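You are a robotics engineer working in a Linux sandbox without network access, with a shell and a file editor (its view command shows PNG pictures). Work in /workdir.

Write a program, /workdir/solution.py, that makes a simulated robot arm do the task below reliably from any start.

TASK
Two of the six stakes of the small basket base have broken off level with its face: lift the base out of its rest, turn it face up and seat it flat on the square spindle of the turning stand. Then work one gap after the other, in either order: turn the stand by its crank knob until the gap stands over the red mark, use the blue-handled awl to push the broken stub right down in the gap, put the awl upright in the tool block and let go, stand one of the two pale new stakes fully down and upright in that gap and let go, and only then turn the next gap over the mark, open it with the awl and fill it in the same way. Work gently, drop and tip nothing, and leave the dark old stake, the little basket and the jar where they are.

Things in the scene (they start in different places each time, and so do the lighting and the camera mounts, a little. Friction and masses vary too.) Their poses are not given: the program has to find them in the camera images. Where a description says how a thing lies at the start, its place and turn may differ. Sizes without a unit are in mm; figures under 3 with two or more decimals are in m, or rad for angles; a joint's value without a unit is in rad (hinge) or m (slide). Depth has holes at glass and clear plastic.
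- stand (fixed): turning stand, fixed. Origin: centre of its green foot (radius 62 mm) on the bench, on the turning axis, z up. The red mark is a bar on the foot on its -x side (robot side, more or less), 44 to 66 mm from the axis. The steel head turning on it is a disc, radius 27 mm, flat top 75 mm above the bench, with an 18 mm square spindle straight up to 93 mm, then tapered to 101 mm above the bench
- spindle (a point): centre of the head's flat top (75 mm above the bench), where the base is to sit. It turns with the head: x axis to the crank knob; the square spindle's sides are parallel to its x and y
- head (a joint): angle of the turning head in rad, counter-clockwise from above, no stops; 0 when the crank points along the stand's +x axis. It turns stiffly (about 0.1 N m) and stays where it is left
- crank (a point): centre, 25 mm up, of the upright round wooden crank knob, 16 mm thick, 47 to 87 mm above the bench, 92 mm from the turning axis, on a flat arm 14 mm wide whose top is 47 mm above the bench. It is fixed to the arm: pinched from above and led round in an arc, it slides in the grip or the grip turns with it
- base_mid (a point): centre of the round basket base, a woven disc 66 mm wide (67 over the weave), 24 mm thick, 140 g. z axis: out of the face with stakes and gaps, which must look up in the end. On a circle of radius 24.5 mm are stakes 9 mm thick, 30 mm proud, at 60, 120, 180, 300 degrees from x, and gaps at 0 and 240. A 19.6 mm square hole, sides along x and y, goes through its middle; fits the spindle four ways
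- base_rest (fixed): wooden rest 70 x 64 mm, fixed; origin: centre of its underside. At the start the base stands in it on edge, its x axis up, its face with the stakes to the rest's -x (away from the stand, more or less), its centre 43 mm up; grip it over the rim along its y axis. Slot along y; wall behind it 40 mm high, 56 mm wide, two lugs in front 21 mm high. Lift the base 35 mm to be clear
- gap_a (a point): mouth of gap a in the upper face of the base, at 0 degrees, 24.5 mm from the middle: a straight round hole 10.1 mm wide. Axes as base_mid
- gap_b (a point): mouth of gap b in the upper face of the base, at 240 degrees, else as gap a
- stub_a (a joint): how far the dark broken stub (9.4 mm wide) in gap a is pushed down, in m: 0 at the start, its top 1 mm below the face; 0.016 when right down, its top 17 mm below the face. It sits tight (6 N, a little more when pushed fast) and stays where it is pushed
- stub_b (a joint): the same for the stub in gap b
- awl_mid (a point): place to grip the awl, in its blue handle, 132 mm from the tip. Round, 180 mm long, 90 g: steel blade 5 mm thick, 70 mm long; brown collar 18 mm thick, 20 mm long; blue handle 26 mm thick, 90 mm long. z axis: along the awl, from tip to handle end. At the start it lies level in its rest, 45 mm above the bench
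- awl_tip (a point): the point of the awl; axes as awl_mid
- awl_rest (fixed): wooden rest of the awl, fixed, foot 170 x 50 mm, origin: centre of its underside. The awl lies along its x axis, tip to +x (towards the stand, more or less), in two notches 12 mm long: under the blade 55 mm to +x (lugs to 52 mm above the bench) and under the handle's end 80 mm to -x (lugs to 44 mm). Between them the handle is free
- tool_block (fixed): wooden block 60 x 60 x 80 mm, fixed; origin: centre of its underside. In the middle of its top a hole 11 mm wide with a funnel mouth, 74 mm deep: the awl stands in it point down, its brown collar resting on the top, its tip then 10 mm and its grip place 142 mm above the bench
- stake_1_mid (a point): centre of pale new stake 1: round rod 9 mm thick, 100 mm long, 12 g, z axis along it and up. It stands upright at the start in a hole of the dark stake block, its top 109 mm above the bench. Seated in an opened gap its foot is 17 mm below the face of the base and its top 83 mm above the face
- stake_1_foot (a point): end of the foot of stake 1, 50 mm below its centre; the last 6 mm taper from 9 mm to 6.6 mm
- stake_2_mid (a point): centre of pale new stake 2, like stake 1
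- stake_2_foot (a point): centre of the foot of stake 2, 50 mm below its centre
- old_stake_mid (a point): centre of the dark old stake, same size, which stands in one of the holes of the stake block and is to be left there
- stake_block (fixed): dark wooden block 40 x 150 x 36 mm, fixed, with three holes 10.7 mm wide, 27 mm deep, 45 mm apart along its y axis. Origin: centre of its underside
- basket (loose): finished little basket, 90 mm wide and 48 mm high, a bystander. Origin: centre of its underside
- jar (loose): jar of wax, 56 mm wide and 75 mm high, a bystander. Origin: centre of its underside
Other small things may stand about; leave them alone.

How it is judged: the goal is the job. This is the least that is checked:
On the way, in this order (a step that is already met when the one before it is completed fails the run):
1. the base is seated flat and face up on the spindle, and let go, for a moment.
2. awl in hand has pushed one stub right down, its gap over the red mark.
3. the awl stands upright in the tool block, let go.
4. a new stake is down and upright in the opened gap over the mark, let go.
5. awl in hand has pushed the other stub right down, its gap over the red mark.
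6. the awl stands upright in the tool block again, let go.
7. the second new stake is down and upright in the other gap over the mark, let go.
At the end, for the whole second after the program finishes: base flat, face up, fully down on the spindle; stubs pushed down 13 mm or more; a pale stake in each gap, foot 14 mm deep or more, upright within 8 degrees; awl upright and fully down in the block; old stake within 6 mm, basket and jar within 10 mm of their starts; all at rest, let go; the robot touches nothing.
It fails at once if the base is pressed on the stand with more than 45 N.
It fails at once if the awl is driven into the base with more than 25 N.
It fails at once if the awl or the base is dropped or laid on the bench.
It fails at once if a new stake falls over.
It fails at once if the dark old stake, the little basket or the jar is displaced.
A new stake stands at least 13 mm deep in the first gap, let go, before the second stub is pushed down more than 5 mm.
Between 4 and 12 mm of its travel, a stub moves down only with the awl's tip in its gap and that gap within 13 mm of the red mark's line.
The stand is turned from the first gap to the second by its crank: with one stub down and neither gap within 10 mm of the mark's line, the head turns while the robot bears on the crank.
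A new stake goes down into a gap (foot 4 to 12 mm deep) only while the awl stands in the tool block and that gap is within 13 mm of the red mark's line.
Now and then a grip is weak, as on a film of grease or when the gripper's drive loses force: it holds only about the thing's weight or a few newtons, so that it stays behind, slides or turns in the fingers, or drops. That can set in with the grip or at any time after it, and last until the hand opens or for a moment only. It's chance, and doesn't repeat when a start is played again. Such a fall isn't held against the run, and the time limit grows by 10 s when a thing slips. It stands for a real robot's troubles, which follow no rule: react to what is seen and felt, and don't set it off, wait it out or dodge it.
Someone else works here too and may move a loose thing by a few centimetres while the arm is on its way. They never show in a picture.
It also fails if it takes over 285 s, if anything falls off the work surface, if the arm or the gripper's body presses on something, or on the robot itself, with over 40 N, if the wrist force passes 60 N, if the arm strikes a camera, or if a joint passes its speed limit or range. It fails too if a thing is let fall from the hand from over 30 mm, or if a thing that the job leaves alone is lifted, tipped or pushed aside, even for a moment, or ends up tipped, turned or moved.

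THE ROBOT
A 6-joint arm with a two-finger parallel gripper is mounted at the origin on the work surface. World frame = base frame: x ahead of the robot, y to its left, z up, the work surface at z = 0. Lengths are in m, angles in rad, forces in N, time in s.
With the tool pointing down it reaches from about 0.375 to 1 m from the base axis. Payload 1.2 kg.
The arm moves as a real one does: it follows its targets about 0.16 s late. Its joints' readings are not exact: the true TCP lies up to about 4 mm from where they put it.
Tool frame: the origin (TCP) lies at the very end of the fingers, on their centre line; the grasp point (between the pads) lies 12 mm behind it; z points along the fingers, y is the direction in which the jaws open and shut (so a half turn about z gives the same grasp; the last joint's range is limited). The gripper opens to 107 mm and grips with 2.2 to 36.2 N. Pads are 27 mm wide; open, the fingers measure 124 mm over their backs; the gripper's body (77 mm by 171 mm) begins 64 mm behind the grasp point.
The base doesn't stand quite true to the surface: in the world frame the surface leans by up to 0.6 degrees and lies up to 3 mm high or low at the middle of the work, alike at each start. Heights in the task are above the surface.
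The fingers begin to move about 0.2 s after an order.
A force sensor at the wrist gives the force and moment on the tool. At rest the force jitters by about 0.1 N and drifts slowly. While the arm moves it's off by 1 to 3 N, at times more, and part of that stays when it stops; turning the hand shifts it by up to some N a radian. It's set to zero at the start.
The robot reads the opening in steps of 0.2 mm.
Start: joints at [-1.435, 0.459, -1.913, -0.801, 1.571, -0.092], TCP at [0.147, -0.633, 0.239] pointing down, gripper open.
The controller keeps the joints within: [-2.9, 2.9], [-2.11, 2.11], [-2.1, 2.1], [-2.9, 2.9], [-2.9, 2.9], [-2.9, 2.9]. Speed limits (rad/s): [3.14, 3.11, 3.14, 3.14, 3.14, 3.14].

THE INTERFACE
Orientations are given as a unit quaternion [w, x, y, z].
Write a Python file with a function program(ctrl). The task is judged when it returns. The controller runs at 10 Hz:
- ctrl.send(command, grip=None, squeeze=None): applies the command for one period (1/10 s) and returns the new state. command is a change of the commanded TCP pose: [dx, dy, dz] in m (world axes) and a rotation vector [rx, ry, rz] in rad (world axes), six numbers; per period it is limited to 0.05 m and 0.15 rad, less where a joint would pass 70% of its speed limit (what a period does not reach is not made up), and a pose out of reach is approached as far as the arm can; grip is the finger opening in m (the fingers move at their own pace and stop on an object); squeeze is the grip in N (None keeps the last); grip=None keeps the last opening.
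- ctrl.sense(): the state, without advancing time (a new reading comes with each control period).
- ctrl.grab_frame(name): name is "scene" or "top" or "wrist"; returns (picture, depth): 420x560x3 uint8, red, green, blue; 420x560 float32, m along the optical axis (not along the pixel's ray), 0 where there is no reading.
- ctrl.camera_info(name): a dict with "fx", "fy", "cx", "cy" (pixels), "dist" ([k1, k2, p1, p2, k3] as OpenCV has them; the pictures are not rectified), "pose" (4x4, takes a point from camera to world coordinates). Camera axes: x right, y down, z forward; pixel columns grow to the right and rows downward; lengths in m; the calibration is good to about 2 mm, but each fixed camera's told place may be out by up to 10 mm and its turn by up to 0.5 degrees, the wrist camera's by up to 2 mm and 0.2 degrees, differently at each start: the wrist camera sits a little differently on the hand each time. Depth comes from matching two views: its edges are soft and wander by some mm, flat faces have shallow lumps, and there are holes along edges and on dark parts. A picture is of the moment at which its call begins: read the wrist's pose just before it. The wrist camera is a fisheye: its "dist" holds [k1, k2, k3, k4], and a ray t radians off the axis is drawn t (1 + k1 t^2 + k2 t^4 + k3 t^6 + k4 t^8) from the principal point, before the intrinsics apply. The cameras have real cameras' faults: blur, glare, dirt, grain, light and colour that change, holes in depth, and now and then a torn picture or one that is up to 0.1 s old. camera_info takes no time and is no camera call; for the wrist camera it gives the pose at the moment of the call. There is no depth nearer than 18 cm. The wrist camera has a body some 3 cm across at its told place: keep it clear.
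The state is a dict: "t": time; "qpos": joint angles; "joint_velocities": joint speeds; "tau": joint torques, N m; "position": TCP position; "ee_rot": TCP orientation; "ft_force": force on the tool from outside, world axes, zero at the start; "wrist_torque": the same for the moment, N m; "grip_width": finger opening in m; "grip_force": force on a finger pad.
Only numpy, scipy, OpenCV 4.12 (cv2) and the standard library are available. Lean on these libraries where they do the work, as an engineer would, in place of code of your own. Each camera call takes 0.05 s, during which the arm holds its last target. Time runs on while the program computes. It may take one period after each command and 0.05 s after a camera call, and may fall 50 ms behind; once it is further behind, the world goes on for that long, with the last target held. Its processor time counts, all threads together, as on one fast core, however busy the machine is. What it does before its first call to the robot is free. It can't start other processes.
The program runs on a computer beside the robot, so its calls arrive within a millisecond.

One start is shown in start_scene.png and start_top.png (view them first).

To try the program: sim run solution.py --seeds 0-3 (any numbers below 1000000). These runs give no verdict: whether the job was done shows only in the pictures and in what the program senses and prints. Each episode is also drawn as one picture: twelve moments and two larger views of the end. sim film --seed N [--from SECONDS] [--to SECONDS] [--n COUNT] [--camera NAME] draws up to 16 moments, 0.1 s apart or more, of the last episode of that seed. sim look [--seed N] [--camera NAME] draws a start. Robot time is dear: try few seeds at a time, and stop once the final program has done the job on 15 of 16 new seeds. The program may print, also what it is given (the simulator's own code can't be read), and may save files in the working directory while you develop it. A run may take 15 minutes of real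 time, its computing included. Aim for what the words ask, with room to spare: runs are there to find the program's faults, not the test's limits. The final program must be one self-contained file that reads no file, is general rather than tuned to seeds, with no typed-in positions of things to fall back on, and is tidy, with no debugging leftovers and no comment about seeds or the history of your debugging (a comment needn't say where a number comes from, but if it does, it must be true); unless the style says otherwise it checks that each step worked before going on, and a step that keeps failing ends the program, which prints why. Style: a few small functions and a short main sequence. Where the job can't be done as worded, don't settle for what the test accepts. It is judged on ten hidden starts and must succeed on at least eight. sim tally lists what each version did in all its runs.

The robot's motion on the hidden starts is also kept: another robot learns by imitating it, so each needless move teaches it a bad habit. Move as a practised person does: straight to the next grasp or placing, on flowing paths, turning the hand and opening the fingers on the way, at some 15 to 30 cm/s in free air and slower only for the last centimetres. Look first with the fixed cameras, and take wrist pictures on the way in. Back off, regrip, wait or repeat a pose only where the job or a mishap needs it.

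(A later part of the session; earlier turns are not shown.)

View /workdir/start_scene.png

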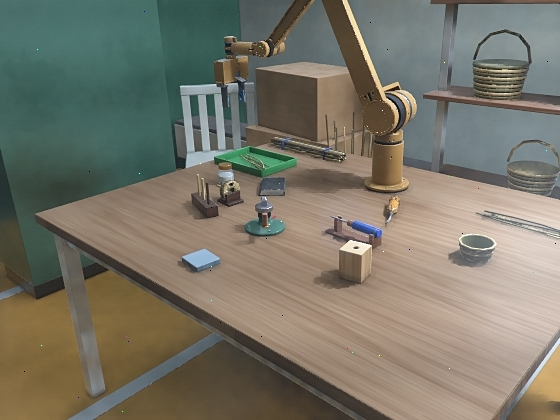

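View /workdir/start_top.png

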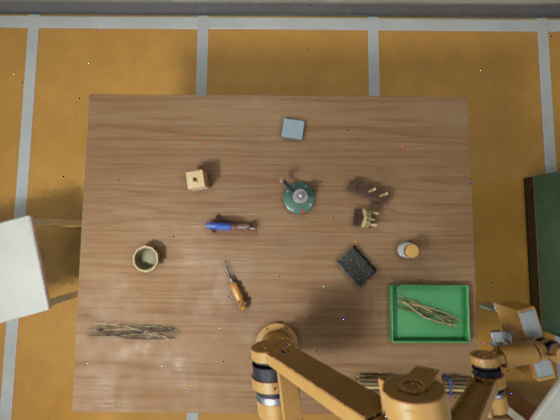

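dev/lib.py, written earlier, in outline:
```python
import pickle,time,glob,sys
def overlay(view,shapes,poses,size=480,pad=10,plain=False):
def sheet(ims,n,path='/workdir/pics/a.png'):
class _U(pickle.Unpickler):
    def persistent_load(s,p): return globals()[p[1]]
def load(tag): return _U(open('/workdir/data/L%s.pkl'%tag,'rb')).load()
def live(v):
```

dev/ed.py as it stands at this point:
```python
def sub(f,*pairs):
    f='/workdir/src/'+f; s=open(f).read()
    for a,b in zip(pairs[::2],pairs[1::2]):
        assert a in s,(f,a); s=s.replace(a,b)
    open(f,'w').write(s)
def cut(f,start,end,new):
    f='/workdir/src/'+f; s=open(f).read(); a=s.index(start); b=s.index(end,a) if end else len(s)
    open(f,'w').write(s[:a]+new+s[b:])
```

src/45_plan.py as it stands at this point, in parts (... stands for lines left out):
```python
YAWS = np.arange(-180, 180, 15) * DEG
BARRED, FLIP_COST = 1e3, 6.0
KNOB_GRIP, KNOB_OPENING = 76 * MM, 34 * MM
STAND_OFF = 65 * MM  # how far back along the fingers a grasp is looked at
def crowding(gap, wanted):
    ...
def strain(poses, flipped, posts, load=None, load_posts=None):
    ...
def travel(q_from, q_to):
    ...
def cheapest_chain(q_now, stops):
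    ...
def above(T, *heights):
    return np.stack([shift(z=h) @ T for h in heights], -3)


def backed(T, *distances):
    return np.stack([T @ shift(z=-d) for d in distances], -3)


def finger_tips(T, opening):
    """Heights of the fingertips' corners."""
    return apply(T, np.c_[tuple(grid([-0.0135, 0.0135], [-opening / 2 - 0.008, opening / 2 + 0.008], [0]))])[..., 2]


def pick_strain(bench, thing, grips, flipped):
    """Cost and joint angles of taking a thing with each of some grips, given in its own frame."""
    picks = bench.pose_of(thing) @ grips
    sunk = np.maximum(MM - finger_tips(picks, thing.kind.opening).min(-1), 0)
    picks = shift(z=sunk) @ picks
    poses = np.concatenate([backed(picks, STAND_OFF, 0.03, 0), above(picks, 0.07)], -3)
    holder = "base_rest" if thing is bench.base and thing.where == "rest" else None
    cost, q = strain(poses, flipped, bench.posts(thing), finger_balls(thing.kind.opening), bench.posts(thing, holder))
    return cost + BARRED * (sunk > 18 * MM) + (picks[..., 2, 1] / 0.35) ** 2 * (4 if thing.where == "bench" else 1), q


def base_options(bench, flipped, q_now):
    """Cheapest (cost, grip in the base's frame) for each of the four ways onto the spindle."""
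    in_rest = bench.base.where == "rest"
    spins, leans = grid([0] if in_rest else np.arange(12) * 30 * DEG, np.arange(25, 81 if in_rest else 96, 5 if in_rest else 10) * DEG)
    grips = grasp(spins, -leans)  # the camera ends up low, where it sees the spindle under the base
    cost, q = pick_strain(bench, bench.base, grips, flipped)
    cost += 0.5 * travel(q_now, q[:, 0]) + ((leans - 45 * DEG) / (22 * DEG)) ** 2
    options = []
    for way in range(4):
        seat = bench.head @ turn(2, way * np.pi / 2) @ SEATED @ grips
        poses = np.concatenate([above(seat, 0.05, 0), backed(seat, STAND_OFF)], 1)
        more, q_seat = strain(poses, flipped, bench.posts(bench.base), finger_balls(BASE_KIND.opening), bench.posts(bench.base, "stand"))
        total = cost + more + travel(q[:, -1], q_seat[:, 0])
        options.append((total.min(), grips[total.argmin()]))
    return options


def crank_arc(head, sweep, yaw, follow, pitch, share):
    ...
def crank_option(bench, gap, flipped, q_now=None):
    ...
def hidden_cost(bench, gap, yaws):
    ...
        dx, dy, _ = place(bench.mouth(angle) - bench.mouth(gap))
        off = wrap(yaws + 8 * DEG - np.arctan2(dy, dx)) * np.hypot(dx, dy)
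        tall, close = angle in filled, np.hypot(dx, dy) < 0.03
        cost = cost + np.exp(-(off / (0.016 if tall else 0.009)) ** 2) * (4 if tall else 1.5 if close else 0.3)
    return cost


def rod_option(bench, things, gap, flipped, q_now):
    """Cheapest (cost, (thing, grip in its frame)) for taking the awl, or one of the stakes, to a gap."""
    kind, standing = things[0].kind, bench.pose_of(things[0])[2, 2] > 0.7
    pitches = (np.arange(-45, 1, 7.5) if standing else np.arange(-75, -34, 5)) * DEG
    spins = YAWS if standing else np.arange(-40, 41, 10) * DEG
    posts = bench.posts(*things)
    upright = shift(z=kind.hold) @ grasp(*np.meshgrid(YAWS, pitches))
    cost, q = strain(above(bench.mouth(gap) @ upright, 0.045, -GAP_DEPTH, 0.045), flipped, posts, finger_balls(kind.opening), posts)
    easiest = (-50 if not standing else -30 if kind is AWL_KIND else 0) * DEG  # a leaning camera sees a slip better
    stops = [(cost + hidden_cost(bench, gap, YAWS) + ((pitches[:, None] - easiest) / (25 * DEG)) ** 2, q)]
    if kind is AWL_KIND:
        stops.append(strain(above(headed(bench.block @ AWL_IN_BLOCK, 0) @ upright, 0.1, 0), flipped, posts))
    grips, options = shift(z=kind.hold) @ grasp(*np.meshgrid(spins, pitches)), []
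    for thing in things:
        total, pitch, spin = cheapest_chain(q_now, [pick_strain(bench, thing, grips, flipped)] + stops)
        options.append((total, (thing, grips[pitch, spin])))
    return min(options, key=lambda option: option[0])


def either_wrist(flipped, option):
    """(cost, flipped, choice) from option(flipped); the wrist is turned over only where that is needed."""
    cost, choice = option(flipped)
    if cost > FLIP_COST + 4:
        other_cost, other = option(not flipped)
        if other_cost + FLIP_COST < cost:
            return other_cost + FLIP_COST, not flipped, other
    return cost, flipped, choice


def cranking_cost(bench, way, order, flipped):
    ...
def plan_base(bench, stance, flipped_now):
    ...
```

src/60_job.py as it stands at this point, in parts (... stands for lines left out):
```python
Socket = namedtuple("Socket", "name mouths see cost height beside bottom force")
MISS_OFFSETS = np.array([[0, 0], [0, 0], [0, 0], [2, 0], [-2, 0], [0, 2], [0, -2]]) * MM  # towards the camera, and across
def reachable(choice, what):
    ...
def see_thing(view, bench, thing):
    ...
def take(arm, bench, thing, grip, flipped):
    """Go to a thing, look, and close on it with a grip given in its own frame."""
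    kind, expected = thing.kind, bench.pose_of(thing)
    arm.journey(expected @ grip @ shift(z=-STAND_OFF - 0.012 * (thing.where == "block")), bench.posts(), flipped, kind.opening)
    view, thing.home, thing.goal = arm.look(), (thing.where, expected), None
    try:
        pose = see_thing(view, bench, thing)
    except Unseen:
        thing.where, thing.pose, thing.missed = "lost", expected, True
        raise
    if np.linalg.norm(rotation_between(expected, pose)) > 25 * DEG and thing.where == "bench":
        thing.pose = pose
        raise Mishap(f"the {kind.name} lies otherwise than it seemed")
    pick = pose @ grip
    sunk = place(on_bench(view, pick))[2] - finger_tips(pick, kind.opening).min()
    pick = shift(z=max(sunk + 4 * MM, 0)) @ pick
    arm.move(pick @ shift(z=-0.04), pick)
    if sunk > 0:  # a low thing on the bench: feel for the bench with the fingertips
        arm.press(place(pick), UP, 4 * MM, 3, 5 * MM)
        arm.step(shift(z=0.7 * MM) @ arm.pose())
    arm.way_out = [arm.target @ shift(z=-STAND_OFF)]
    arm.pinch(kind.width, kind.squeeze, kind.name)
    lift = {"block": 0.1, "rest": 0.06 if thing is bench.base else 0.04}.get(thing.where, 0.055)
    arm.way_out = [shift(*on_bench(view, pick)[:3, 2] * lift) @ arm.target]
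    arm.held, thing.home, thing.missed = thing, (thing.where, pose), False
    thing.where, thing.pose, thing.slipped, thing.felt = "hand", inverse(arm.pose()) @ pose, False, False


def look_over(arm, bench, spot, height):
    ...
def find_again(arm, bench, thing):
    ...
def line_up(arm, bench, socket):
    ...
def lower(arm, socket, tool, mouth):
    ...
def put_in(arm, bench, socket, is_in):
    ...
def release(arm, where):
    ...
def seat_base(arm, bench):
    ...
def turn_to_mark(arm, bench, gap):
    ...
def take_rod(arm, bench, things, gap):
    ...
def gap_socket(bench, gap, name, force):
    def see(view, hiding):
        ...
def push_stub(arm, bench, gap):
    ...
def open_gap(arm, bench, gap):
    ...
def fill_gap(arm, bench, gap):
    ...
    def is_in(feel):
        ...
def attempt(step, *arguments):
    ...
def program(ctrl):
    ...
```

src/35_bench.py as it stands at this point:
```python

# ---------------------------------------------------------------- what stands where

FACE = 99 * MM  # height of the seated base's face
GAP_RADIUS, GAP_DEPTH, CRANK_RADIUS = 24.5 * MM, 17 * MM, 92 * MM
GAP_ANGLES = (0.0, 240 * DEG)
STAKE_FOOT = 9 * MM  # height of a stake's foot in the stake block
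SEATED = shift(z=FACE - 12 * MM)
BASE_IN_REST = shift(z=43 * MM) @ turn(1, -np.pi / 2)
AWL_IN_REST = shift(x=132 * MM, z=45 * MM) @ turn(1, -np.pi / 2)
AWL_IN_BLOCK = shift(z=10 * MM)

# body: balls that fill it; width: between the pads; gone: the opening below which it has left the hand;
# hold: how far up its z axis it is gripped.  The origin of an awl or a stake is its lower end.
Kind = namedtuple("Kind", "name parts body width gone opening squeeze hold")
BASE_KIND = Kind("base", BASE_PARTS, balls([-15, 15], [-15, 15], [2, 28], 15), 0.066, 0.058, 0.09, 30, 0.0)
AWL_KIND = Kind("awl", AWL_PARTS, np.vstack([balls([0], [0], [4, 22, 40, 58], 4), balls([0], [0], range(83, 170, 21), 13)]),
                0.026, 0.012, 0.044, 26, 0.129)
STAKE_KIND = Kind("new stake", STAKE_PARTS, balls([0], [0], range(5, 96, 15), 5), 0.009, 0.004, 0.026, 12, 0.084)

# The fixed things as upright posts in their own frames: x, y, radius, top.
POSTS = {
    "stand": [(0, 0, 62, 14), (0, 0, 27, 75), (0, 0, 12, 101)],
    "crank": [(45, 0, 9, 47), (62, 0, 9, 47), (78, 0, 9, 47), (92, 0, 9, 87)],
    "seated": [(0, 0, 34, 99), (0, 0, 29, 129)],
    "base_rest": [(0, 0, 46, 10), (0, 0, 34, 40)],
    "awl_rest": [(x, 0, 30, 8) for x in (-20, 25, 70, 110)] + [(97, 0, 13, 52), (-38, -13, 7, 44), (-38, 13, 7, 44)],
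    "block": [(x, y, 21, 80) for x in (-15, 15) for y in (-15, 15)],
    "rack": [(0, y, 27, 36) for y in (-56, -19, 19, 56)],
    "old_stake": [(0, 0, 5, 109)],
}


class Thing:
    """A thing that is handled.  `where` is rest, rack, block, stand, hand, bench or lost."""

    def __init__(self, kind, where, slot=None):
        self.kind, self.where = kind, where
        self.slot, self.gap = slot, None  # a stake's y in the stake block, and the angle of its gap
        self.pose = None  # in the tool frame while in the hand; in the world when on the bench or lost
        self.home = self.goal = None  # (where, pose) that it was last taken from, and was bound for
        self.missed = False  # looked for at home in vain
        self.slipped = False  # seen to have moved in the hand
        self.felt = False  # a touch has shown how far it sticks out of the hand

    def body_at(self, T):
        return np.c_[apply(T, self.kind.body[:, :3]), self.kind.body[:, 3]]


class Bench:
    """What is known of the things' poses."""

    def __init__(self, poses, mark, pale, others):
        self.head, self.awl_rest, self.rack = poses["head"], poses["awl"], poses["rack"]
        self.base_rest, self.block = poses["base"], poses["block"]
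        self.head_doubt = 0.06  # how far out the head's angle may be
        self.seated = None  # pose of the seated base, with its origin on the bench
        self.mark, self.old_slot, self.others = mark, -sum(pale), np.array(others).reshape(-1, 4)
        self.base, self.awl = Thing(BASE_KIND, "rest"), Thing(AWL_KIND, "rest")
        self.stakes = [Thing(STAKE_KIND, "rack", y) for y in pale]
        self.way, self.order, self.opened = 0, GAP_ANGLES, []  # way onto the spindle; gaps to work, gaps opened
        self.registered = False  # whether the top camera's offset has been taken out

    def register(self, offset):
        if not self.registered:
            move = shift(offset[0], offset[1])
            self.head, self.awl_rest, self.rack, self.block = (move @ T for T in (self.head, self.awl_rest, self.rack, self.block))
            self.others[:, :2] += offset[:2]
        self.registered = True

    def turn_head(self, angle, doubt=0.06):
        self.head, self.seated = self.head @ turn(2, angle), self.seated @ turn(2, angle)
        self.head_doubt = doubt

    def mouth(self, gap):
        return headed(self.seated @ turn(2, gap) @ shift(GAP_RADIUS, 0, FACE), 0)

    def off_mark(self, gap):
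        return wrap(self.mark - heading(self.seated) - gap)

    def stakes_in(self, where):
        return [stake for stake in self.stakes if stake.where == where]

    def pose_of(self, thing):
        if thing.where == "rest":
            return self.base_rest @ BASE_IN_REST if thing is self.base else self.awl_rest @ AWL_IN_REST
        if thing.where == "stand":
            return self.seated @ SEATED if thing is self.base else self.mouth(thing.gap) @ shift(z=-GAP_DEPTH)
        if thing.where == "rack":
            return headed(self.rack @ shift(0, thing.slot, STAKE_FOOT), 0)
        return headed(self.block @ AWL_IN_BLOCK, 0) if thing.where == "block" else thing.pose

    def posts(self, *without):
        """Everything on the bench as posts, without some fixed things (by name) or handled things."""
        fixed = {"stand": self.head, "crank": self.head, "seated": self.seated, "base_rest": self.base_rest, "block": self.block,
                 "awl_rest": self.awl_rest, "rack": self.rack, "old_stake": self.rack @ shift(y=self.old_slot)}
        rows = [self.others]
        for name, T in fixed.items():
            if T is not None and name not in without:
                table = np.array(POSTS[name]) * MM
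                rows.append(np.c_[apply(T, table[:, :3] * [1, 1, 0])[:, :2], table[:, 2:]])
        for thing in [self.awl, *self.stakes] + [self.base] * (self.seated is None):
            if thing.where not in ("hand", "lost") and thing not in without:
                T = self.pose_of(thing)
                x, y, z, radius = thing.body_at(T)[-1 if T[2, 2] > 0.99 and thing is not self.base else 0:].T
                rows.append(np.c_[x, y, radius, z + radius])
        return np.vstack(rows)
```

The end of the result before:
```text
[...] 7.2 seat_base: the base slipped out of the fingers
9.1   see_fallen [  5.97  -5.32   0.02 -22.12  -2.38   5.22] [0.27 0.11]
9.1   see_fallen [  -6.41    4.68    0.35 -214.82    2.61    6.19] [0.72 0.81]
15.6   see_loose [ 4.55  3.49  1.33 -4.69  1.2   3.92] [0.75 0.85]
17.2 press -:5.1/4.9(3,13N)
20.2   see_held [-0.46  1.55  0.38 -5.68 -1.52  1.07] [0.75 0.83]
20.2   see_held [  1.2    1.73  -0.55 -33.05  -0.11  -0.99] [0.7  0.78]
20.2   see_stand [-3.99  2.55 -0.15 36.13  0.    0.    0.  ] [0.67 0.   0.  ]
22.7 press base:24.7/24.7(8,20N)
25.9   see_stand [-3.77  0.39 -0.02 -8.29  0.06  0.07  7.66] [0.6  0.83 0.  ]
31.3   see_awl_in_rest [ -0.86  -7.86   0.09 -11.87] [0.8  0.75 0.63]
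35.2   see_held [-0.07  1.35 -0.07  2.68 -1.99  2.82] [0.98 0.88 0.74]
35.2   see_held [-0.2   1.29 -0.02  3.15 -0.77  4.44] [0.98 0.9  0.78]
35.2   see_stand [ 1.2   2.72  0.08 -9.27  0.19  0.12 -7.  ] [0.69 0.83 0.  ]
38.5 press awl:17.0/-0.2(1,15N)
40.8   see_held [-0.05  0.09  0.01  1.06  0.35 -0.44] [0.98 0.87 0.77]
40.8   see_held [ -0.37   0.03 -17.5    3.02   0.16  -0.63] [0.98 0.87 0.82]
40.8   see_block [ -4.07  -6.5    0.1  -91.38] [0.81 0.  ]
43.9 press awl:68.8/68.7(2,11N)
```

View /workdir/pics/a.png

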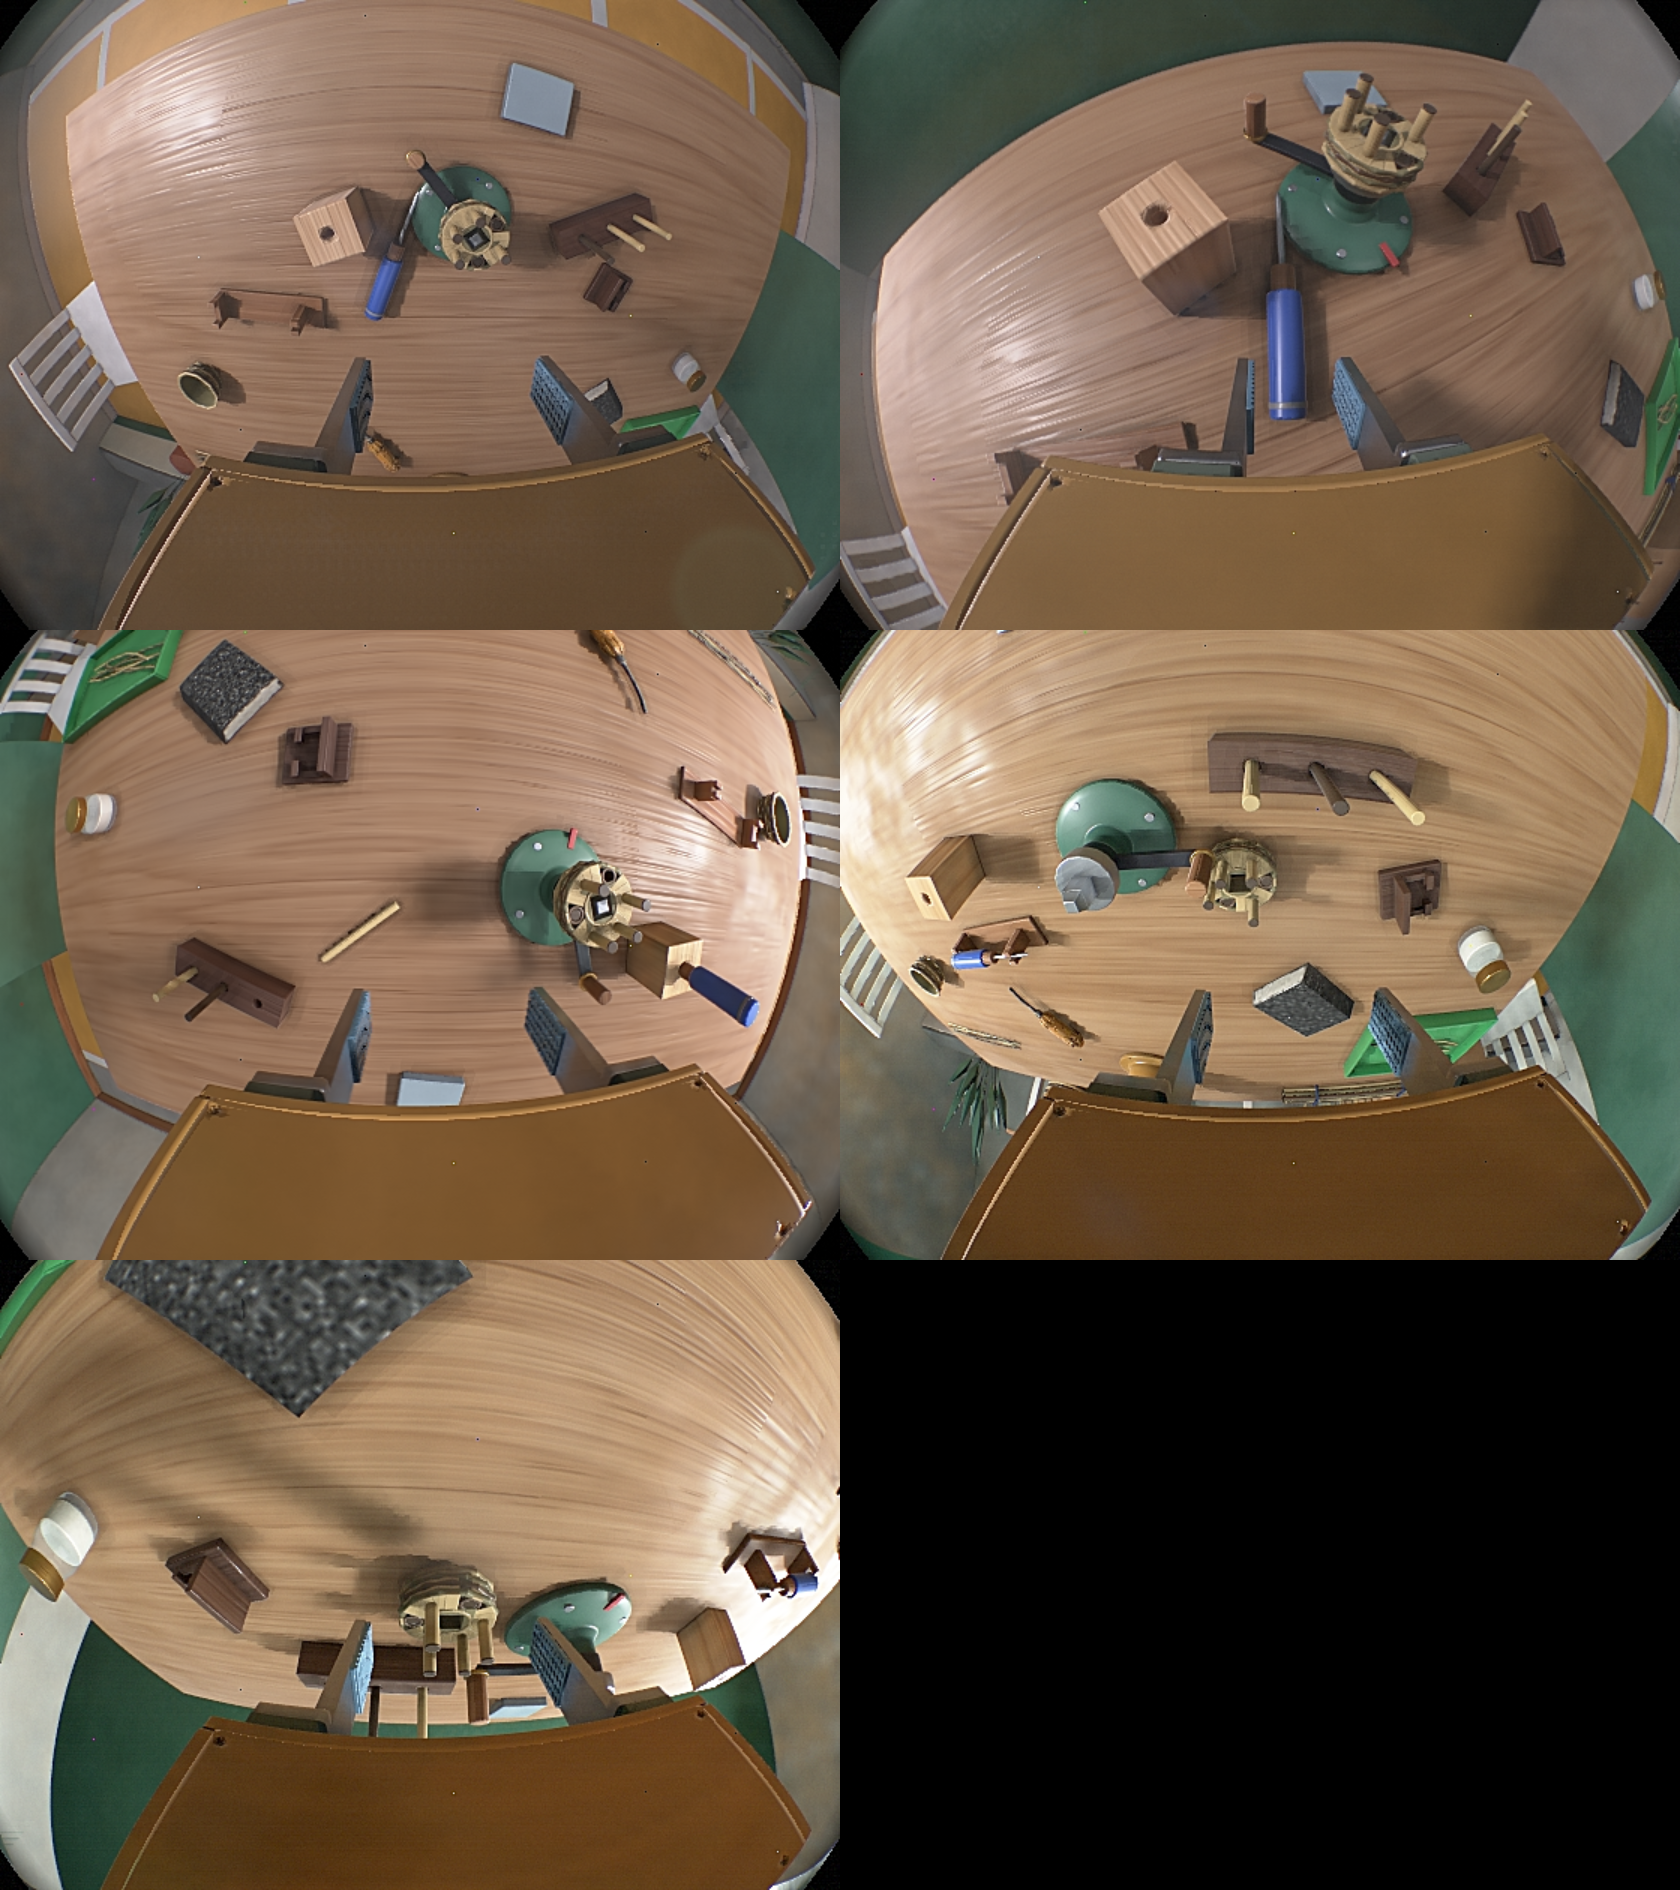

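```bash
cd /workdir; export OMP_NUM_THREADS=1; cat dev/t_plan.py; cd dev; python - <<'E'
from lib import *
d=load('405936')
name,t,a,v=[c for c in d['calls'] if c[0]=='see_fallen'][0]
bench,th=rekind(a); r=see_fallen(live(v),bench,th); print(r); th.where,th.pose=r
print(bench.head[:3,3],d['steps'][-1][2]['qpos'])
pitches=np.arange(-105,-34,10)*DEG; spins=np.arange(-40,41,10)*DEG
grips=shift(z=.084)@grasp(*np.meshgrid(spins,pitches))
for fl in (0,1):
    c,q=pick_strain(bench,th,grips,fl); print(c.round(0)); print(joint_room(q).min(-1))
    upright = shift(z=.084) @ grasp(*np.meshgrid(YAWS, pitches)); posts=bench.posts(th)
    c,q=strain(above(bench.mouth(th.gap) @ upright, 0.045, -GAP_DEPTH, 0.045), fl, posts, finger_balls(.026), posts); print(c.min(1))
E
```

```text
from lib import *
L=pickle.load(open('data/layouts.pkl','rb'))
T0=solve(np.array([.147,-.633,.238,0,0,.092]))[0]
for s,l in enumerate(L):
    b=Bench(*copy.deepcopy(l)); t=time.process_time()
    try: fl,g,way,order=plan_base(b,T0,False)
    except Failure as e: print(s,e); continue
    out=['%.2fs'%(time.process_time()-t),'r=%.2f'%np.hypot(*place(b.head)[:2]),'FN'[not fl],'lean %d %s'%(np.degrees(np.arccos(-g[2,2])),'AB'[int(g[2,0]>0)]),'%.1f'%base_options(b,fl,solve(stance_of(T0,fl))[1])[way][0]]
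    b.seated=b.head@turn(2,way*np.pi/2); b.base.where='stand'; tm=0
    for gap in order:
        qn=np.array([0,0,0,2.5,-1.57,0]) if fl else np.array([0,0,0,-.8,1.57,0]); t=time.process_time()
        c,fl,o=either_wrist(fl,lambda w:crank_option(b,gap,w,qn)); b.turn_head(o[0]); out.append('| %s %.1f(%d,%d)'%('FN'[not fl],c,o[0]/DEG,o[3]/DEG))
        c,fl,o=either_wrist(fl,lambda w:rod_option(b,[b.awl],gap,w,qn)); b.awl.where='block'; out.append('%s %.1f(%d)'%('FN'[not fl],c,np.degrees(np.arccos(-o[1][2,2]))))
        c,fl,o=either_wrist(fl,lambda w:rod_option(b,b.stakes_in('rack'),gap,w,qn)); o[0].where='stand';o[0].gap=gap; out.append('%s %.1f(%d)'%('FN'[not fl],c,np.degrees(np.arccos(-o[1][2,2]))))
        tm+=time.process_time()-t
    print(s,*out,'%.2f'%(tm/6))
('bench', array([[ 0.01,  0.81, -0.58,  0.62],
       [-0.01,  0.58,  0.81, -0.18],
       [ 1.  ,  0.  ,  0.01, -0.  ],
       [ 0.  ,  0.  ,  0.  ,  1.  ]]))
[ 0.54  0.07 -0.  ] [-0.2   0.93 -1.18  2.6  -1.57 -0.2 ]
[[2014. 2008. 2004. 2001. 2000. 1002. 1004. 1008. 1015.]
 [2014. 2008. 2004. 2001. 1000. 2001. 1005. 1008. 1014.]
 [2014. 2008. 2004. 2001. 1000. 2001. 2004. 1009. 1014.]
 [2014. 2008. 2004. 2001. 2000. 2001. 2004. 2008. 1015.]
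 [2014. 2008. 2004. 2001. 2000. 2001. 2004. 2008. 2013.]
 [2014. 2008. 2004. 2001. 2000. 2001. 2004. 2008. 2013.]
 [2014. 2008. 2004. 2001. 2000. 2001. 2004. 2008. 2013.]
 [2014. 2008. 2004. 2001. 2000. 2001. 2004. 2008. 2013.]]
[[-0.2  -0.16 -0.11 -0.05  0.01  0.09  0.17  0.26  0.36]
 [-0.3  -0.27 -0.21 -0.14 -0.07  0.    0.08  0.17  0.27]
 [-0.37 -0.35 -0.3  -0.23 -0.15 -0.07  0.01  0.09  0.18]
 [-0.4  -0.39 -0.36 -0.3  -0.23 -0.14 -0.07  0.01  0.1 ]
 [-0.4  -0.41 -0.39 -0.35 -0.28 -0.21 -0.13 -0.07  0.01]
 [-0.37 -0.39 -0.39 -0.36 -0.31 -0.26 -0.19 -0.13 -0.08]
 [-0.36 -0.34 -0.35 -0.33 -0.3  -0.27 -0.23 -0.18 -0.14]
 [-0.42 -0.29 -0.27 -0.27 -0.25 -0.24 -0.22 -0.19 -0.16]]
[2.21 0.26 0.   0.   0.   0.   0.   0.01]
[[2014. 1010. 1004. 1001. 1000. 2001. 2004. 2008. 2013.]
 [1015. 1008. 1004. 1001.    0. 1001. 2004. 2008. 2013.]
 [1016. 1008. 1004. 1001.    0. 1001. 1004. 2008. 2013.]
 [1017. 1008. 1004. 1001. 1000. 1001. 1004. 1009. 2013.]
 [1018. 1008. 1004. 1001. 1000. 1001. 1004. 1008. 1016.]
 [2014. 1009. 1004. 1002. 1002. 1004. 1008. 2008. 2013.]
 [2014. 1013. 1006. 2001. 2000. 2001. 2004. 2008. 2013.]
 [2014. 2008. 2005. 2001. 2000. 2001. 2004. 2008. 2014.]]
[[-0.03  0.06  0.15  0.24  0.17  0.02 -0.15 -0.33 -0.53]
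 [ 0.14  0.19  0.25  0.31  0.37  0.2   0.03 -0.16 -0.36]
 [ 0.3   0.31  0.34  0.38  0.43  0.38  0.2   0.01 -0.19]
 [ 0.24  0.32  0.42  0.44  0.46  0.48  0.37  0.17 -0.02]
 [ 0.11  0.2   0.31  0.42  0.47  0.48  0.5   0.35  0.15]
 [ 0.01  0.11  0.21  0.33  0.45  0.45  0.46  0.48  0.34]
 [-0.06  0.04  0.14  0.25  0.36  0.4   0.37  0.37  0.38]
 [-0.1  -0.01  0.08  0.18  0.28  0.31  0.25  0.2   0.15]]
[1000.   1000.   1000.      0.14    0.      0.      0.      0.  ]
```

```bash
cd /workdir/dev; export OMP_NUM_THREADS=1; cat > t_fall.py <<'E'
from lib import *
L=pickle.load(open('/workdir/data/layouts.pkl','rb')); rng=np.random.default_rng(1)
R={}; tm={}
for s,l in enumerate(L):
  for what in sys.argv[1:]:
   for rep in range(3):
    b=Bench(*copy.deepcopy(l)); b.others[:,2]-=.008
    if what[:4]!='base':
        b.seated=b.head.copy(); b.base.where='stand'; b.turn_head(b.off_mark(0))
    if what=='stake': b.awl.where='block'
    th={'stake':b.stakes[0],'awl':b.awl}.get(what,b.base); a=place(b.pose_of(th)); th.where='lost'
    for k in range(200):
        p=a+(place(b.head)-a)*rng.random()+rng.normal(0,.04,3); ang=rng.random()*6.28
        lie={'stake':shift(z=.0045)@turn(1,-np.pi/2)@shift(z=-.05),'awl':shift(z=.013)@turn(1,-np.pi/2)@shift(z=-.12),'base':shift(z=.012),
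             'base_edge':shift(z=.033)@turn(1,-np.pi/2)@turn(2,rng.random()*6.28),'base_down':shift(z=0.033) @ turn(1, 224 * DEG) @ turn(2, -30 * DEG)}[what]
        T=shift(p[0],p[1])@turn(2,ang)@lie
        if gap_to(b.posts(),np.eye(4),th.body_at(T),floor=False)>0.002: break
    th.where,th.pose='bench',T; fl=np.hypot(*place(b.head)[:2])<.64; qn=np.array([0,0,0,2.5,-1.57,0]) if fl else np.array([0,0,0,-.8,1.57,0]); t=time.process_time()
    if th is b.base: c=min(o[0] for w in (0,1) for o in base_options(b,w,qn))
    else: c=either_wrist(fl,lambda w:rod_option(b,[th],0,w,qn))[0]
    R.setdefault(what,[]).append(c); tm[what]=max(tm.get(what,0),time.process_time()-t)
for k,c in R.items(): print(k,'feasible %.2f'%(np.array(c)<BARRED).mean(),'median',np.median(c).round(1),'time %.2f'%tm[k])
E
python t_fall.py stake awl base base_edge base_down
python - <<'E'
from ed import *
sub('45_plan.py','np.arange(-75, -34, 5)) * DEG','np.arange(-115 if fallen else -75, -34, 5)) * DEG',
'''    kind, standing = things[0].kind, bench.pose_of(things[0])[2, 2] > 0.7
''','''    kind, standing, fallen = things[0].kind, bench.pose_of(things[0])[2, 2] > 0.7, things[0].where == "bench"
''')
E
python t_fall.py stake awl
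```

```text
stake feasible 0.57 median 13.6 time 0.02
awl feasible 0.78 median 8.4 time 0.02
base feasible 0.94 median 1.0 time 0.04
base_edge feasible 0.79 median 5.8 time 0.04
base_down feasible 0.12 median 1001.6 time 0.04
stake feasible 0.71 median 12.1 time 0.03
awl feasible 0.78 median 8.7 time 0.03
```

```bash
cd /workdir/dev; export OMP_NUM_THREADS=1; python - <<'E'
from ed import *
cut('45_plan.py','def finger_tips(','def base_options(','''def finger_tips(T, opening):
    """Height of the lowest corner of the fingertips."""
    return apply(T, np.c_[tuple(grid([-0.0135, 0.0135], [-opening / 2 - 0.008, opening / 2 + 0.008], [0]))])[..., 2].min(-1)


def pick_strain(bench, thing, grips, flipped):
    """Cost and joint angles of taking a thing with each of some grips, given in its own frame."""
    picks = bench.pose_of(thing) @ grips
    middle = place(picks @ shift(z=-12 * MM))[..., 2]
    picks = shift(z=np.maximum(MM - finger_tips(picks, thing.kind.opening), 0)) @ picks
    poses = np.concatenate([backed(picks, STAND_OFF, 0.03, 0), above(picks, 0.07)], -3)
    holder = "base_rest" if thing is bench.base and thing.where == "rest" else None
    cost, q = strain(poses, flipped, bench.posts(thing), finger_balls(thing.kind.opening), bench.posts(thing, holder))
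    shallow = finger_tips(picks, -0.016) > middle - 1.5 * MM
    return cost + BARRED * shallow + (picks[..., 2, 1] / 0.35) ** 2 * (4 if thing.where == "bench" else 1), q


def strain_either(poses, flipped, *things):
    """Like strain, with the options of the other wrist solution added to the last axis of options."""
    (cost, q), (other_cost, other_q) = (strain(poses, wrist, *things) for wrist in (flipped, not flipped))
    return np.concatenate([cost, other_cost + FLIP_COST], -1), np.concatenate([q, other_q], -3)


''')
cut('45_plan.py','def rod_option(','def either_wrist(','''def rod_option(bench, things, gap, flipped, q_now):
    """Cheapest (cost, (thing, grip in its frame)) for taking the awl, or one of the stakes, to a gap."""
    kind, standing, fallen = things[0].kind, bench.pose_of(things[0])[2, 2] > 0.7, things[0].where == "bench"
    pitches = (np.arange(-45, 1, 7.5) if standing else np.arange(-125, -19, 5) if fallen else np.arange(-75, -34, 5)) * DEG
    spins = YAWS if standing else np.arange(-40, 41, 5 if fallen else 10) * DEG
    posts, carry, views = bench.posts(*things), strain_either if fallen else strain, np.tile(YAWS, 1 + fallen)
    upright = shift(z=kind.hold) @ grasp(*np.meshgrid(YAWS, pitches))
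    cost, q = carry(above(bench.mouth(gap) @ upright, 0.045, -GAP_DEPTH, 0.045), flipped, posts, finger_balls(kind.opening), posts)
    easiest = (-50 if not standing else -30 if kind is AWL_KIND else 0) * DEG  # a leaning camera sees a slip better
    stops = [(cost + hidden_cost(bench, gap, views) + ((pitches[:, None] - easiest) / (25 * DEG)) ** 2, q)]
    if kind is AWL_KIND:
        stops.append(carry(above(headed(bench.block @ AWL_IN_BLOCK, 0) @ upright, 0.1, 0), flipped, posts))
    grips, options = shift(z=kind.hold) @ grasp(*np.meshgrid(spins, pitches)), []
    for thing in things:
        total, pitch, spin = cheapest_chain(q_now, [pick_strain(bench, thing, grips, flipped)] + stops)
        options.append((total, (thing, grips[pitch, spin])))
    return min(options, key=lambda option: option[0])


''')
sub('60_job.py','finger_tips(pick, kind.opening).min()','finger_tips(pick, kind.opening)')
E
python t_fall.py stake awl base base_edge base_down
```

```text
stake feasible 0.65 median 12.7 time 0.06
awl feasible 0.85 median 8.0 time 0.08
base feasible 0.94 median 1.0 time 0.04
base_edge feasible 0.73 median 5.8 time 0.04
base_down feasible 0.12 median 1001.6 time 0.04
```

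```bash
cd /workdir/dev; export OMP_NUM_THREADS=1; sed 's/^    R.setdefault(what/    if c>=BARRED: diag(b,th)\n    R.setdefault(what/' t_fall.py | sed '2a\
def diag(b,th):\
    k=th.kind; P=np.arange(-125,-19,5)*DEG; g=shift(z=k.hold)@grasp(0*P,P); picks=th.pose@g; picks=shift(z=np.maximum(MM-finger_tips(picks,k.opening),0))@picks\
    poses=np.concatenate([backed(picks,STAND_OFF,0.03,0),above(picks,0.07)],-3); out=[]\
    for fl in (0,1):\
        T,q,f=solve(stance_of(poses,fl)); j=joint_room(q).min(-1)>.03; s=(abs(np.sin(q[...,4]))-.3).min(-1)>.03; h=arm_gap(b.posts(th),T,f).min(-1)>.004; fi=gap_to(b.posts(th),T,finger_balls(k.opening),False).min(-1)>.0015\
        out.append("".join("j" if not a else "s" if not e else "f" if not d else "h" if not c else "." for a,e,c,d in zip(j,s,h,fi)))\
    print(*out,"r %.2f"%np.hypot(*place(th.pose)[:2]),"dir %.0f"%(wrap(np.arctan2(th.pose[1,2],th.pose[0,2])-np.arctan2(th.pose[1,3],th.pose[0,3]))/DEG))' > t_f2.py; python t_f2.py stake awl
```

```text
jjjjjjffffffffffffffff fffffffffffffffjjjjjjj r 0.63 dir -90
jjjjjjjjjjjfffffffffjj ffffffffffffjjjjjjjjjj r 0.54 dir -54
fffjjjjjjjjjjjjjjjjjjj jjjjjjjjjjjjjjjjjjjjjj r 0.67 dir 179
jjjjjjjjjjjjjjjjjjjjjj hhhhhhhjjjjjjjjjjjjjjj r 0.64 dir 9
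hhhhhjjjjjjjjjjjjjjjjj jjjhhhhhhfffffffffffff r 0.65 dir 128
jjjjjjjjjjffffffffjjjj ffffffffffffjjjjjjjjjj r 0.49 dir -50
ffffffffjjjjjjjjjfffff ffffffffffffffffffffff r 0.65 dir 105
jjjjjjjjjjjjjjjjjjjjjj jjjjjjjjjjjjjjjjjjjjjj r 0.59 dir 172
jjjjjjjjjjjjjjjfffffff fffffffffffffffjjjjjjj r 0.53 dir 73
jjjjjjjjjffffffffffffj ffffffffffffjjjjjjjjjj r 0.57 dir -62
fffffffffjjjjjjjjjjjjj jjjjjjjjjffffjjjjjjjjj r 0.75 dir 162
jjjjjjjjjjffffffffffjj ffffffffffffjjjjjjjjjj r 0.55 dir -57
jjjjfffffffffffffjjjjj ffffffffjjjjjjjjjjjjjj r 0.62 dir 26
ffffffffffjjjjjjjjjjjj jjjjjjjjjjjjjjjjjjjjjj r 0.76 dir 165
fffjjjjjjjjjjjjjjjjjjj jjjjjjjjjjjjjjjjjjjjjj r 0.62 dir 165
ffffffffffffffffffffff fffffffffffjjjjjjjjjjj r 0.66 dir -82
jjjjjjjjjjjjjjjjjjjjjj jjjjjjjjjjjjjjjjjjjjjj r 0.56 dir 177
jjjjjjjjjjjjjjjfffffff fffffffffffffffjjjjjjj r 0.53 dir 74
fffffffjjjjjjjjjjjjjjf jjjjffffffffffffffffff r 0.68 dir 129
jjjjjjjjjjjjjjjjjjjjjj hhhhhhhhhhjjjjjjjjjjjj r 0.55 dir 7
fffffffffjjjjjjjjjjjjj jjjjjjjjjjjjjjjjjjjjjj r 0.75 dir -174
fffffffjjjjjjjjjjjjjjj jjjfffffffffffffffffff r 0.66 dir 120
ffffffffffffffffffffff jffffffffffffffffjjjjj r 0.68 dir 98
jjjjjjjjjjjjjjjjjjjjjj fffffffjjjjjjjjjjjjjjj r 0.64 dir -15
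jjjjjjjjjjjjffffffffff ffffffffffffffffffjjjj r 0.62 dir 94
jjjjjjjjjjjjjjjjjjjjjj jjjjjjjjjjjjjjjjjjjjjj r 0.55 dir 180
jjjjjjjjjjffffffffffff fffffffffffffjjjjjjjjj r 0.58 dir -71
ffffjjjjjjjjjjjjjjjjjj jjjfffffffffffffffjjjj r 0.64 dir -161
jjjjjjjjjjjjjjjjjjjjjj jjjjjjjjjjjjjjjjjjjjjj r 0.61 dir -175
ffjjjjjjjjjjjjjjjjjjjj jjfffffffffffffjjjjjjj r 0.60 dir -167
h.jjjjjjjjjjjjjjjjjjjj jjjjjjjjjjjjjjjjjjjjjj r 0.59 dir 176
jjjjjjjjjjjjjfffffffff ffffffffffffffjjjjjjjj r 0.54 dir -70
jjjjjjjjjjjjjjjjjjjjjj jjjjjjjjjjjjjjjjjjjjjj r 0.60 dir -177
jjjjjjjjjjjjjjjjjjjjjj jjjjjjjjjjjjjjjjjjjjjj r 0.59 dir -177
fffffffhhhhhhhhhhhhhhf fffffffhhhhhhhjjjjjjjj r 0.63 dir 86
jjjjjjjjjjjjjjjjjjjjjj fffffffffjjjjjjjjjjjjj r 0.59 dir 10
jjjjjffffffffffffffffj ffffffffffjjjjjjjjjjjj r 0.62 dir -59
fffffjjjjjjjjjjjjjjjjj jjjfffffffffffffffffff r 0.69 dir -139
jjjjjjjjjjjjjjjjjjffff fffffffffffffffffjjjjj r 0.55 dir -88
ffffffffffffffffffffff fffffffffffffffjjjjjjj r 0.64 dir 89
ffffjjjjjjjjjjjjjjjjjj jjjjjjjjjjjjjjjjjjjjjj r 0.65 dir -174
hhhhjjjjjjjjjjjjjjjjjj jjjjjjjjjjjjjjjjjjjjjj r 0.68 dir 176
jjjjjjjjjjjjjjjjjjjjjj ffffffffffffjjjjjjjjjj r 0.41 dir -11
jjjjjjjjjjjjjjjjjjffff fffffffffffffffffffjjj r 0.62 dir -100
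jjjjjjjjjjffffffffffff fffffffffffffjjjjjjjjj r 0.59 dir -78
jjjjjjjjjjjjjjjjjjjjjj fffffffffffffjjjjjjjjj r 0.40 dir 18
jjjjjjjjjjjjjjjjjjjjjj ffffffffffffjjjjjjjjjj r 0.47 dir -12
jjjjjjjjjjjjjjjjjjjjjj hhhhhhhhjjjjjjjjjjjjjj r 0.61 dir -3
ffffffffffjjjjjjjjjjjj jjjjjjffffffffffjjjjjj r 0.80 dir -171
ffffffffffjjjjjjjjjjjj jjjjjjjjjjjjjjjjjjjjjj r 0.81 dir -175
ffffffffffffffffffffff ffffffffffffffffjjjjjj r 0.64 dir 90
fffjjjjjjjjjjjjjjjjjjj jjffffffffffffffffffff r 0.63 dir 140
jjjjjjjjjjjjjjjjjjjjjj ffffffffffffjjjjjjjjjj r 0.41 dir -23
jjjjjjjjjjjjjjjjjjjjjj fffffffffffjjjjjjjjjjj r 0.47 dir 14
fffffffhhhhfffffffffff jffffffhhhhffffffffjjj r 0.67 dir 101
ffffffffjjjjjjjjjjjjjj jjjjjjjjjjjjjjjjjjjjjj r 0.77 dir -177
jjjjjjjjjjjjjjjjjjjjjj fffffffffjjjjjjjjjjjjj r 0.57 dir 11
.....hhhhjjjjjjjjjjjjj jjjjjjhhhhffffffffffff r 0.77 dir -157
jjjjffffffffffffffffff ffffffffffjjjjjjjjjjjj r 0.63 dir 64
hhhhhhhhhjjjjjjjjjjjjj jjjjjjhhhhhhhhhhhfffff r 0.73 dir -148
jjjjjjffffffjjjjjjjjjj fffffffffjjjjjjjjjjjjj r 0.59 dir 17
jjjjjjjjjjjjjjjjjjjjjj ...hhhhhhhhhhjjjjjjjjj r 0.39 dir -4
ffffffffffffffffffffff ffffffffffjjjjjjjjjjjj r 0.65 dir 74
fffffffjjjjjjjjjjjjjjj jjjjjjjjjjjjjjjjjjjjjj r 0.71 dir -173
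jjjjjjjfffffffffffffff ffffffffffffffjjjjjjjj r 0.61 dir 81
ffffffffjjjjjjjjjjjjjj jjjjffffffffffffffffff r 0.69 dir -134
hhhhjjjjjjjjjjjjjjjjjj jjjjjjjjjjjjjjjjjjjjjj r 0.69 dir 171
jjjjjjjfffffffffffffff ffffffffffffjjjjjjjjjj r 0.61 dir -78
ffffffffffffffffffffff jjjjjjjjjjjjjjjjjjjjjj r 0.73 dir -94
jjjjjjjjjjjjjjjjjjjfff fffffffffffffffffffjjj r 0.60 dir -102
jjjjjjjjjjjjjjjjjjjjjj hhhhhhhhfffjjjjjjjjjjj r 0.46 dir -26
stake feasible 0.59 median 13.2 time 0.07
awl feasible 0.82 median 8.4 time 0.09
```

```bash
cd /workdir/dev; export OMP_NUM_THREADS=1; python - <<'E'
from ed import *
cut('45_plan.py','def rod_option(','def either_wrist(','''def rod_grips(thing, standing):
    """Pitches and heights of the grips to choose from, their spins about the rod, and the easiest pitch."""
    kind = thing.kind
    if standing:  # a leaning camera sees a slip of the awl better
        return *grid(np.arange(-45, 1, 7.5) * DEG, [kind.hold]), YAWS, 30 * DEG * (kind is AWL_KIND)
    if thing.where == "rest":
        return *grid(np.arange(-75, -34, 5) * DEG, [kind.hold]), np.arange(-40, 41, 10) * DEG, 50 * DEG
    holds = kind.hold + np.array([0, -0.02, 0.025 if kind is AWL_KIND else -0.035])
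    return *grid(np.r_[-125:-19:10, 25:86:10] * DEG, holds), np.array([-30, -15, -5, 0, 5, 15, 30]) * DEG, 50 * DEG


def rod_option(bench, things, gap, flipped, q_now):
    """Cheapest (cost, (thing, grip in its frame)) for taking the awl, or one of the stakes, to a gap."""
    kind, fallen = things[0].kind, things[0].where == "bench"
    pitch, hold, spins, easiest = rod_grips(things[0], bench.pose_of(things[0])[2, 2] > 0.7)
    pitch, hold = pitch[:, None], hold[:, None]
    posts, carry = bench.posts(*things), strain_either if fallen else strain
    upright = shift(z=hold) @ grasp(YAWS, pitch)
    cost, q = carry(above(bench.mouth(gap) @ upright, 0.045, -GAP_DEPTH, 0.045), flipped, posts, finger_balls(kind.opening), posts)
    awkward = ((abs(pitch) - easiest) / (25 * DEG)) ** 2 + 3 * (pitch > 0) + 100 * abs(hold - kind.hold)
    stops = [(cost + awkward + hidden_cost(bench, gap, np.tile(YAWS, 1 + fallen)), q)]
    if kind is AWL_KIND:
        stops.append(carry(above(headed(bench.block @ AWL_IN_BLOCK, 0) @ upright, 0.1, 0), flipped, posts))
    grips, options = shift(z=hold) @ grasp(spins + np.pi * (pitch > 0), pitch), []
    for thing in things:
        total, row, spin = cheapest_chain(q_now, [pick_strain(bench, thing, grips, flipped)] + stops)
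        options.append((total, (thing, grips[row, spin])))
    return min(options, key=lambda option: option[0])


''')
sub('35_bench.py','0.009, 0.004, 0.026, 12','0.009, 0.004, 0.024, 12')
E
python t_fall.py stake awl;  python t_f2.py stake | tail -30
```

```text
stake feasible 0.65 median 11.6 time 0.11
awl feasible 0.89 median 8.0 time 0.16
fffffffjjjjjjjjfffffff fffffffffffffffffffffj r 0.64 dir 103
jjjjjjjjjjjjjjjjjjjjff hhhhhhhhhhhffffffffffj r 0.60 dir 99
fjjjjjjjjjjjjjjjjjjjjj jfffffffffffffffffffff r 0.60 dir 135
fffffffjjjjjjjjjjjjjjj jjjjfffffffhhhhhhfffff r 0.67 dir 133
fffffffjjjjjjjjjjjjjjj jjjjjfffffffffffffffjj r 0.69 dir -162
fffffffffffffffffffjjj fffffffjjjjjjjjjjjjjjj r 0.66 dir -47
jjjjfffffffffffffffffj fffffffffjjjjjjjjjjjjj r 0.63 dir -59
fffjjjjjjjjjjjjjjjjjjj jjjjjjjjjjffffjjjjjjjj r 0.61 dir -173
ffffffffffffffffffffff ffffffffffjjjjjjjjjjjj r 0.68 dir -85
jjjjjjfffjjjjjjjjjjjjj fffffffffjjjjjjjjjjjjj r 0.58 dir 13
ffffjjjjjjjjjjjjjjjjjj jjjjjjjjjjjjjjjjjjjjjj r 0.64 dir -175
jjjjjjjfffffffffffffff ffffffffffffjjjjjjjjjj r 0.60 dir -75
fffffffffffffffffffffj fffffffjjjjjjjjjjjjjjj r 0.67 dir -60
fffffffffjjjjjjjjjjjjj jjjjjjjjjjjjjjjjjjjjjj r 0.76 dir 179
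ffffffffffffffffffffff jjjjjjjjjjjjjjjjjjffff r 0.81 dir 116
hhhhjjjjjjjjjjjjjjjjjj jjjjjjjjjjjjjjjjjjjjjj r 0.64 dir 170
fffffjjjjjjjjjjjjjjjjj jjjfffffffffffffffffff r 0.66 dir -137
hhhhhhhhhhhhhhhhhhhhhh hhhhhhhhhhhhhjjjjjjjjj r 0.67 dir 90
jjjjjjffffffffffffffjj ffffffffffjjjjjjjjjjjj r 0.60 dir -55
hhjjjjjjjjjjjjjjjjjjjj jjjjjjjjjjjjjjjjjjjjjj r 0.60 dir 173
fffffffffjjjjjjjjjjjjj jjjjjjjjjjjjjjjjjjjjjj r 0.75 dir 169
jjjjjjjjjfffffffffffff ffffffffffffjjjjjjjjjj r 0.57 dir 61
ffffffffhhhhjjjjjjjjjj jjjfffffhhhhhhhhhhhhhf r 0.69 dir -115
jjjjjjjjhhhhhhhhhhffff hhhhhhhhhhhhjjjjjjjjjj r 0.60 dir -77
hhhhhhhjjjjjjjjjjjjjjj jjjjjjjjjjjjjjjjjjjjjj r 0.71 dir 169
fffffjjjjjjjjjjjjjjjjj jjjjjjjjjjjjjjjjjjjjjj r 0.67 dir 177
jjjjjjjffffffffffffffj ffffffffffjjjjjjjjjjjj r 0.58 dir 47
jjjjjjjjjfffffffffffff ...hffffffffjjjjjjjjjj r 0.57 dir 61
jjjjjfffffffffffffffjj fffffffffjjjjjjjjjjjjj r 0.60 dir 40
stake feasible 0.69 median 11.2 time 0.12
```

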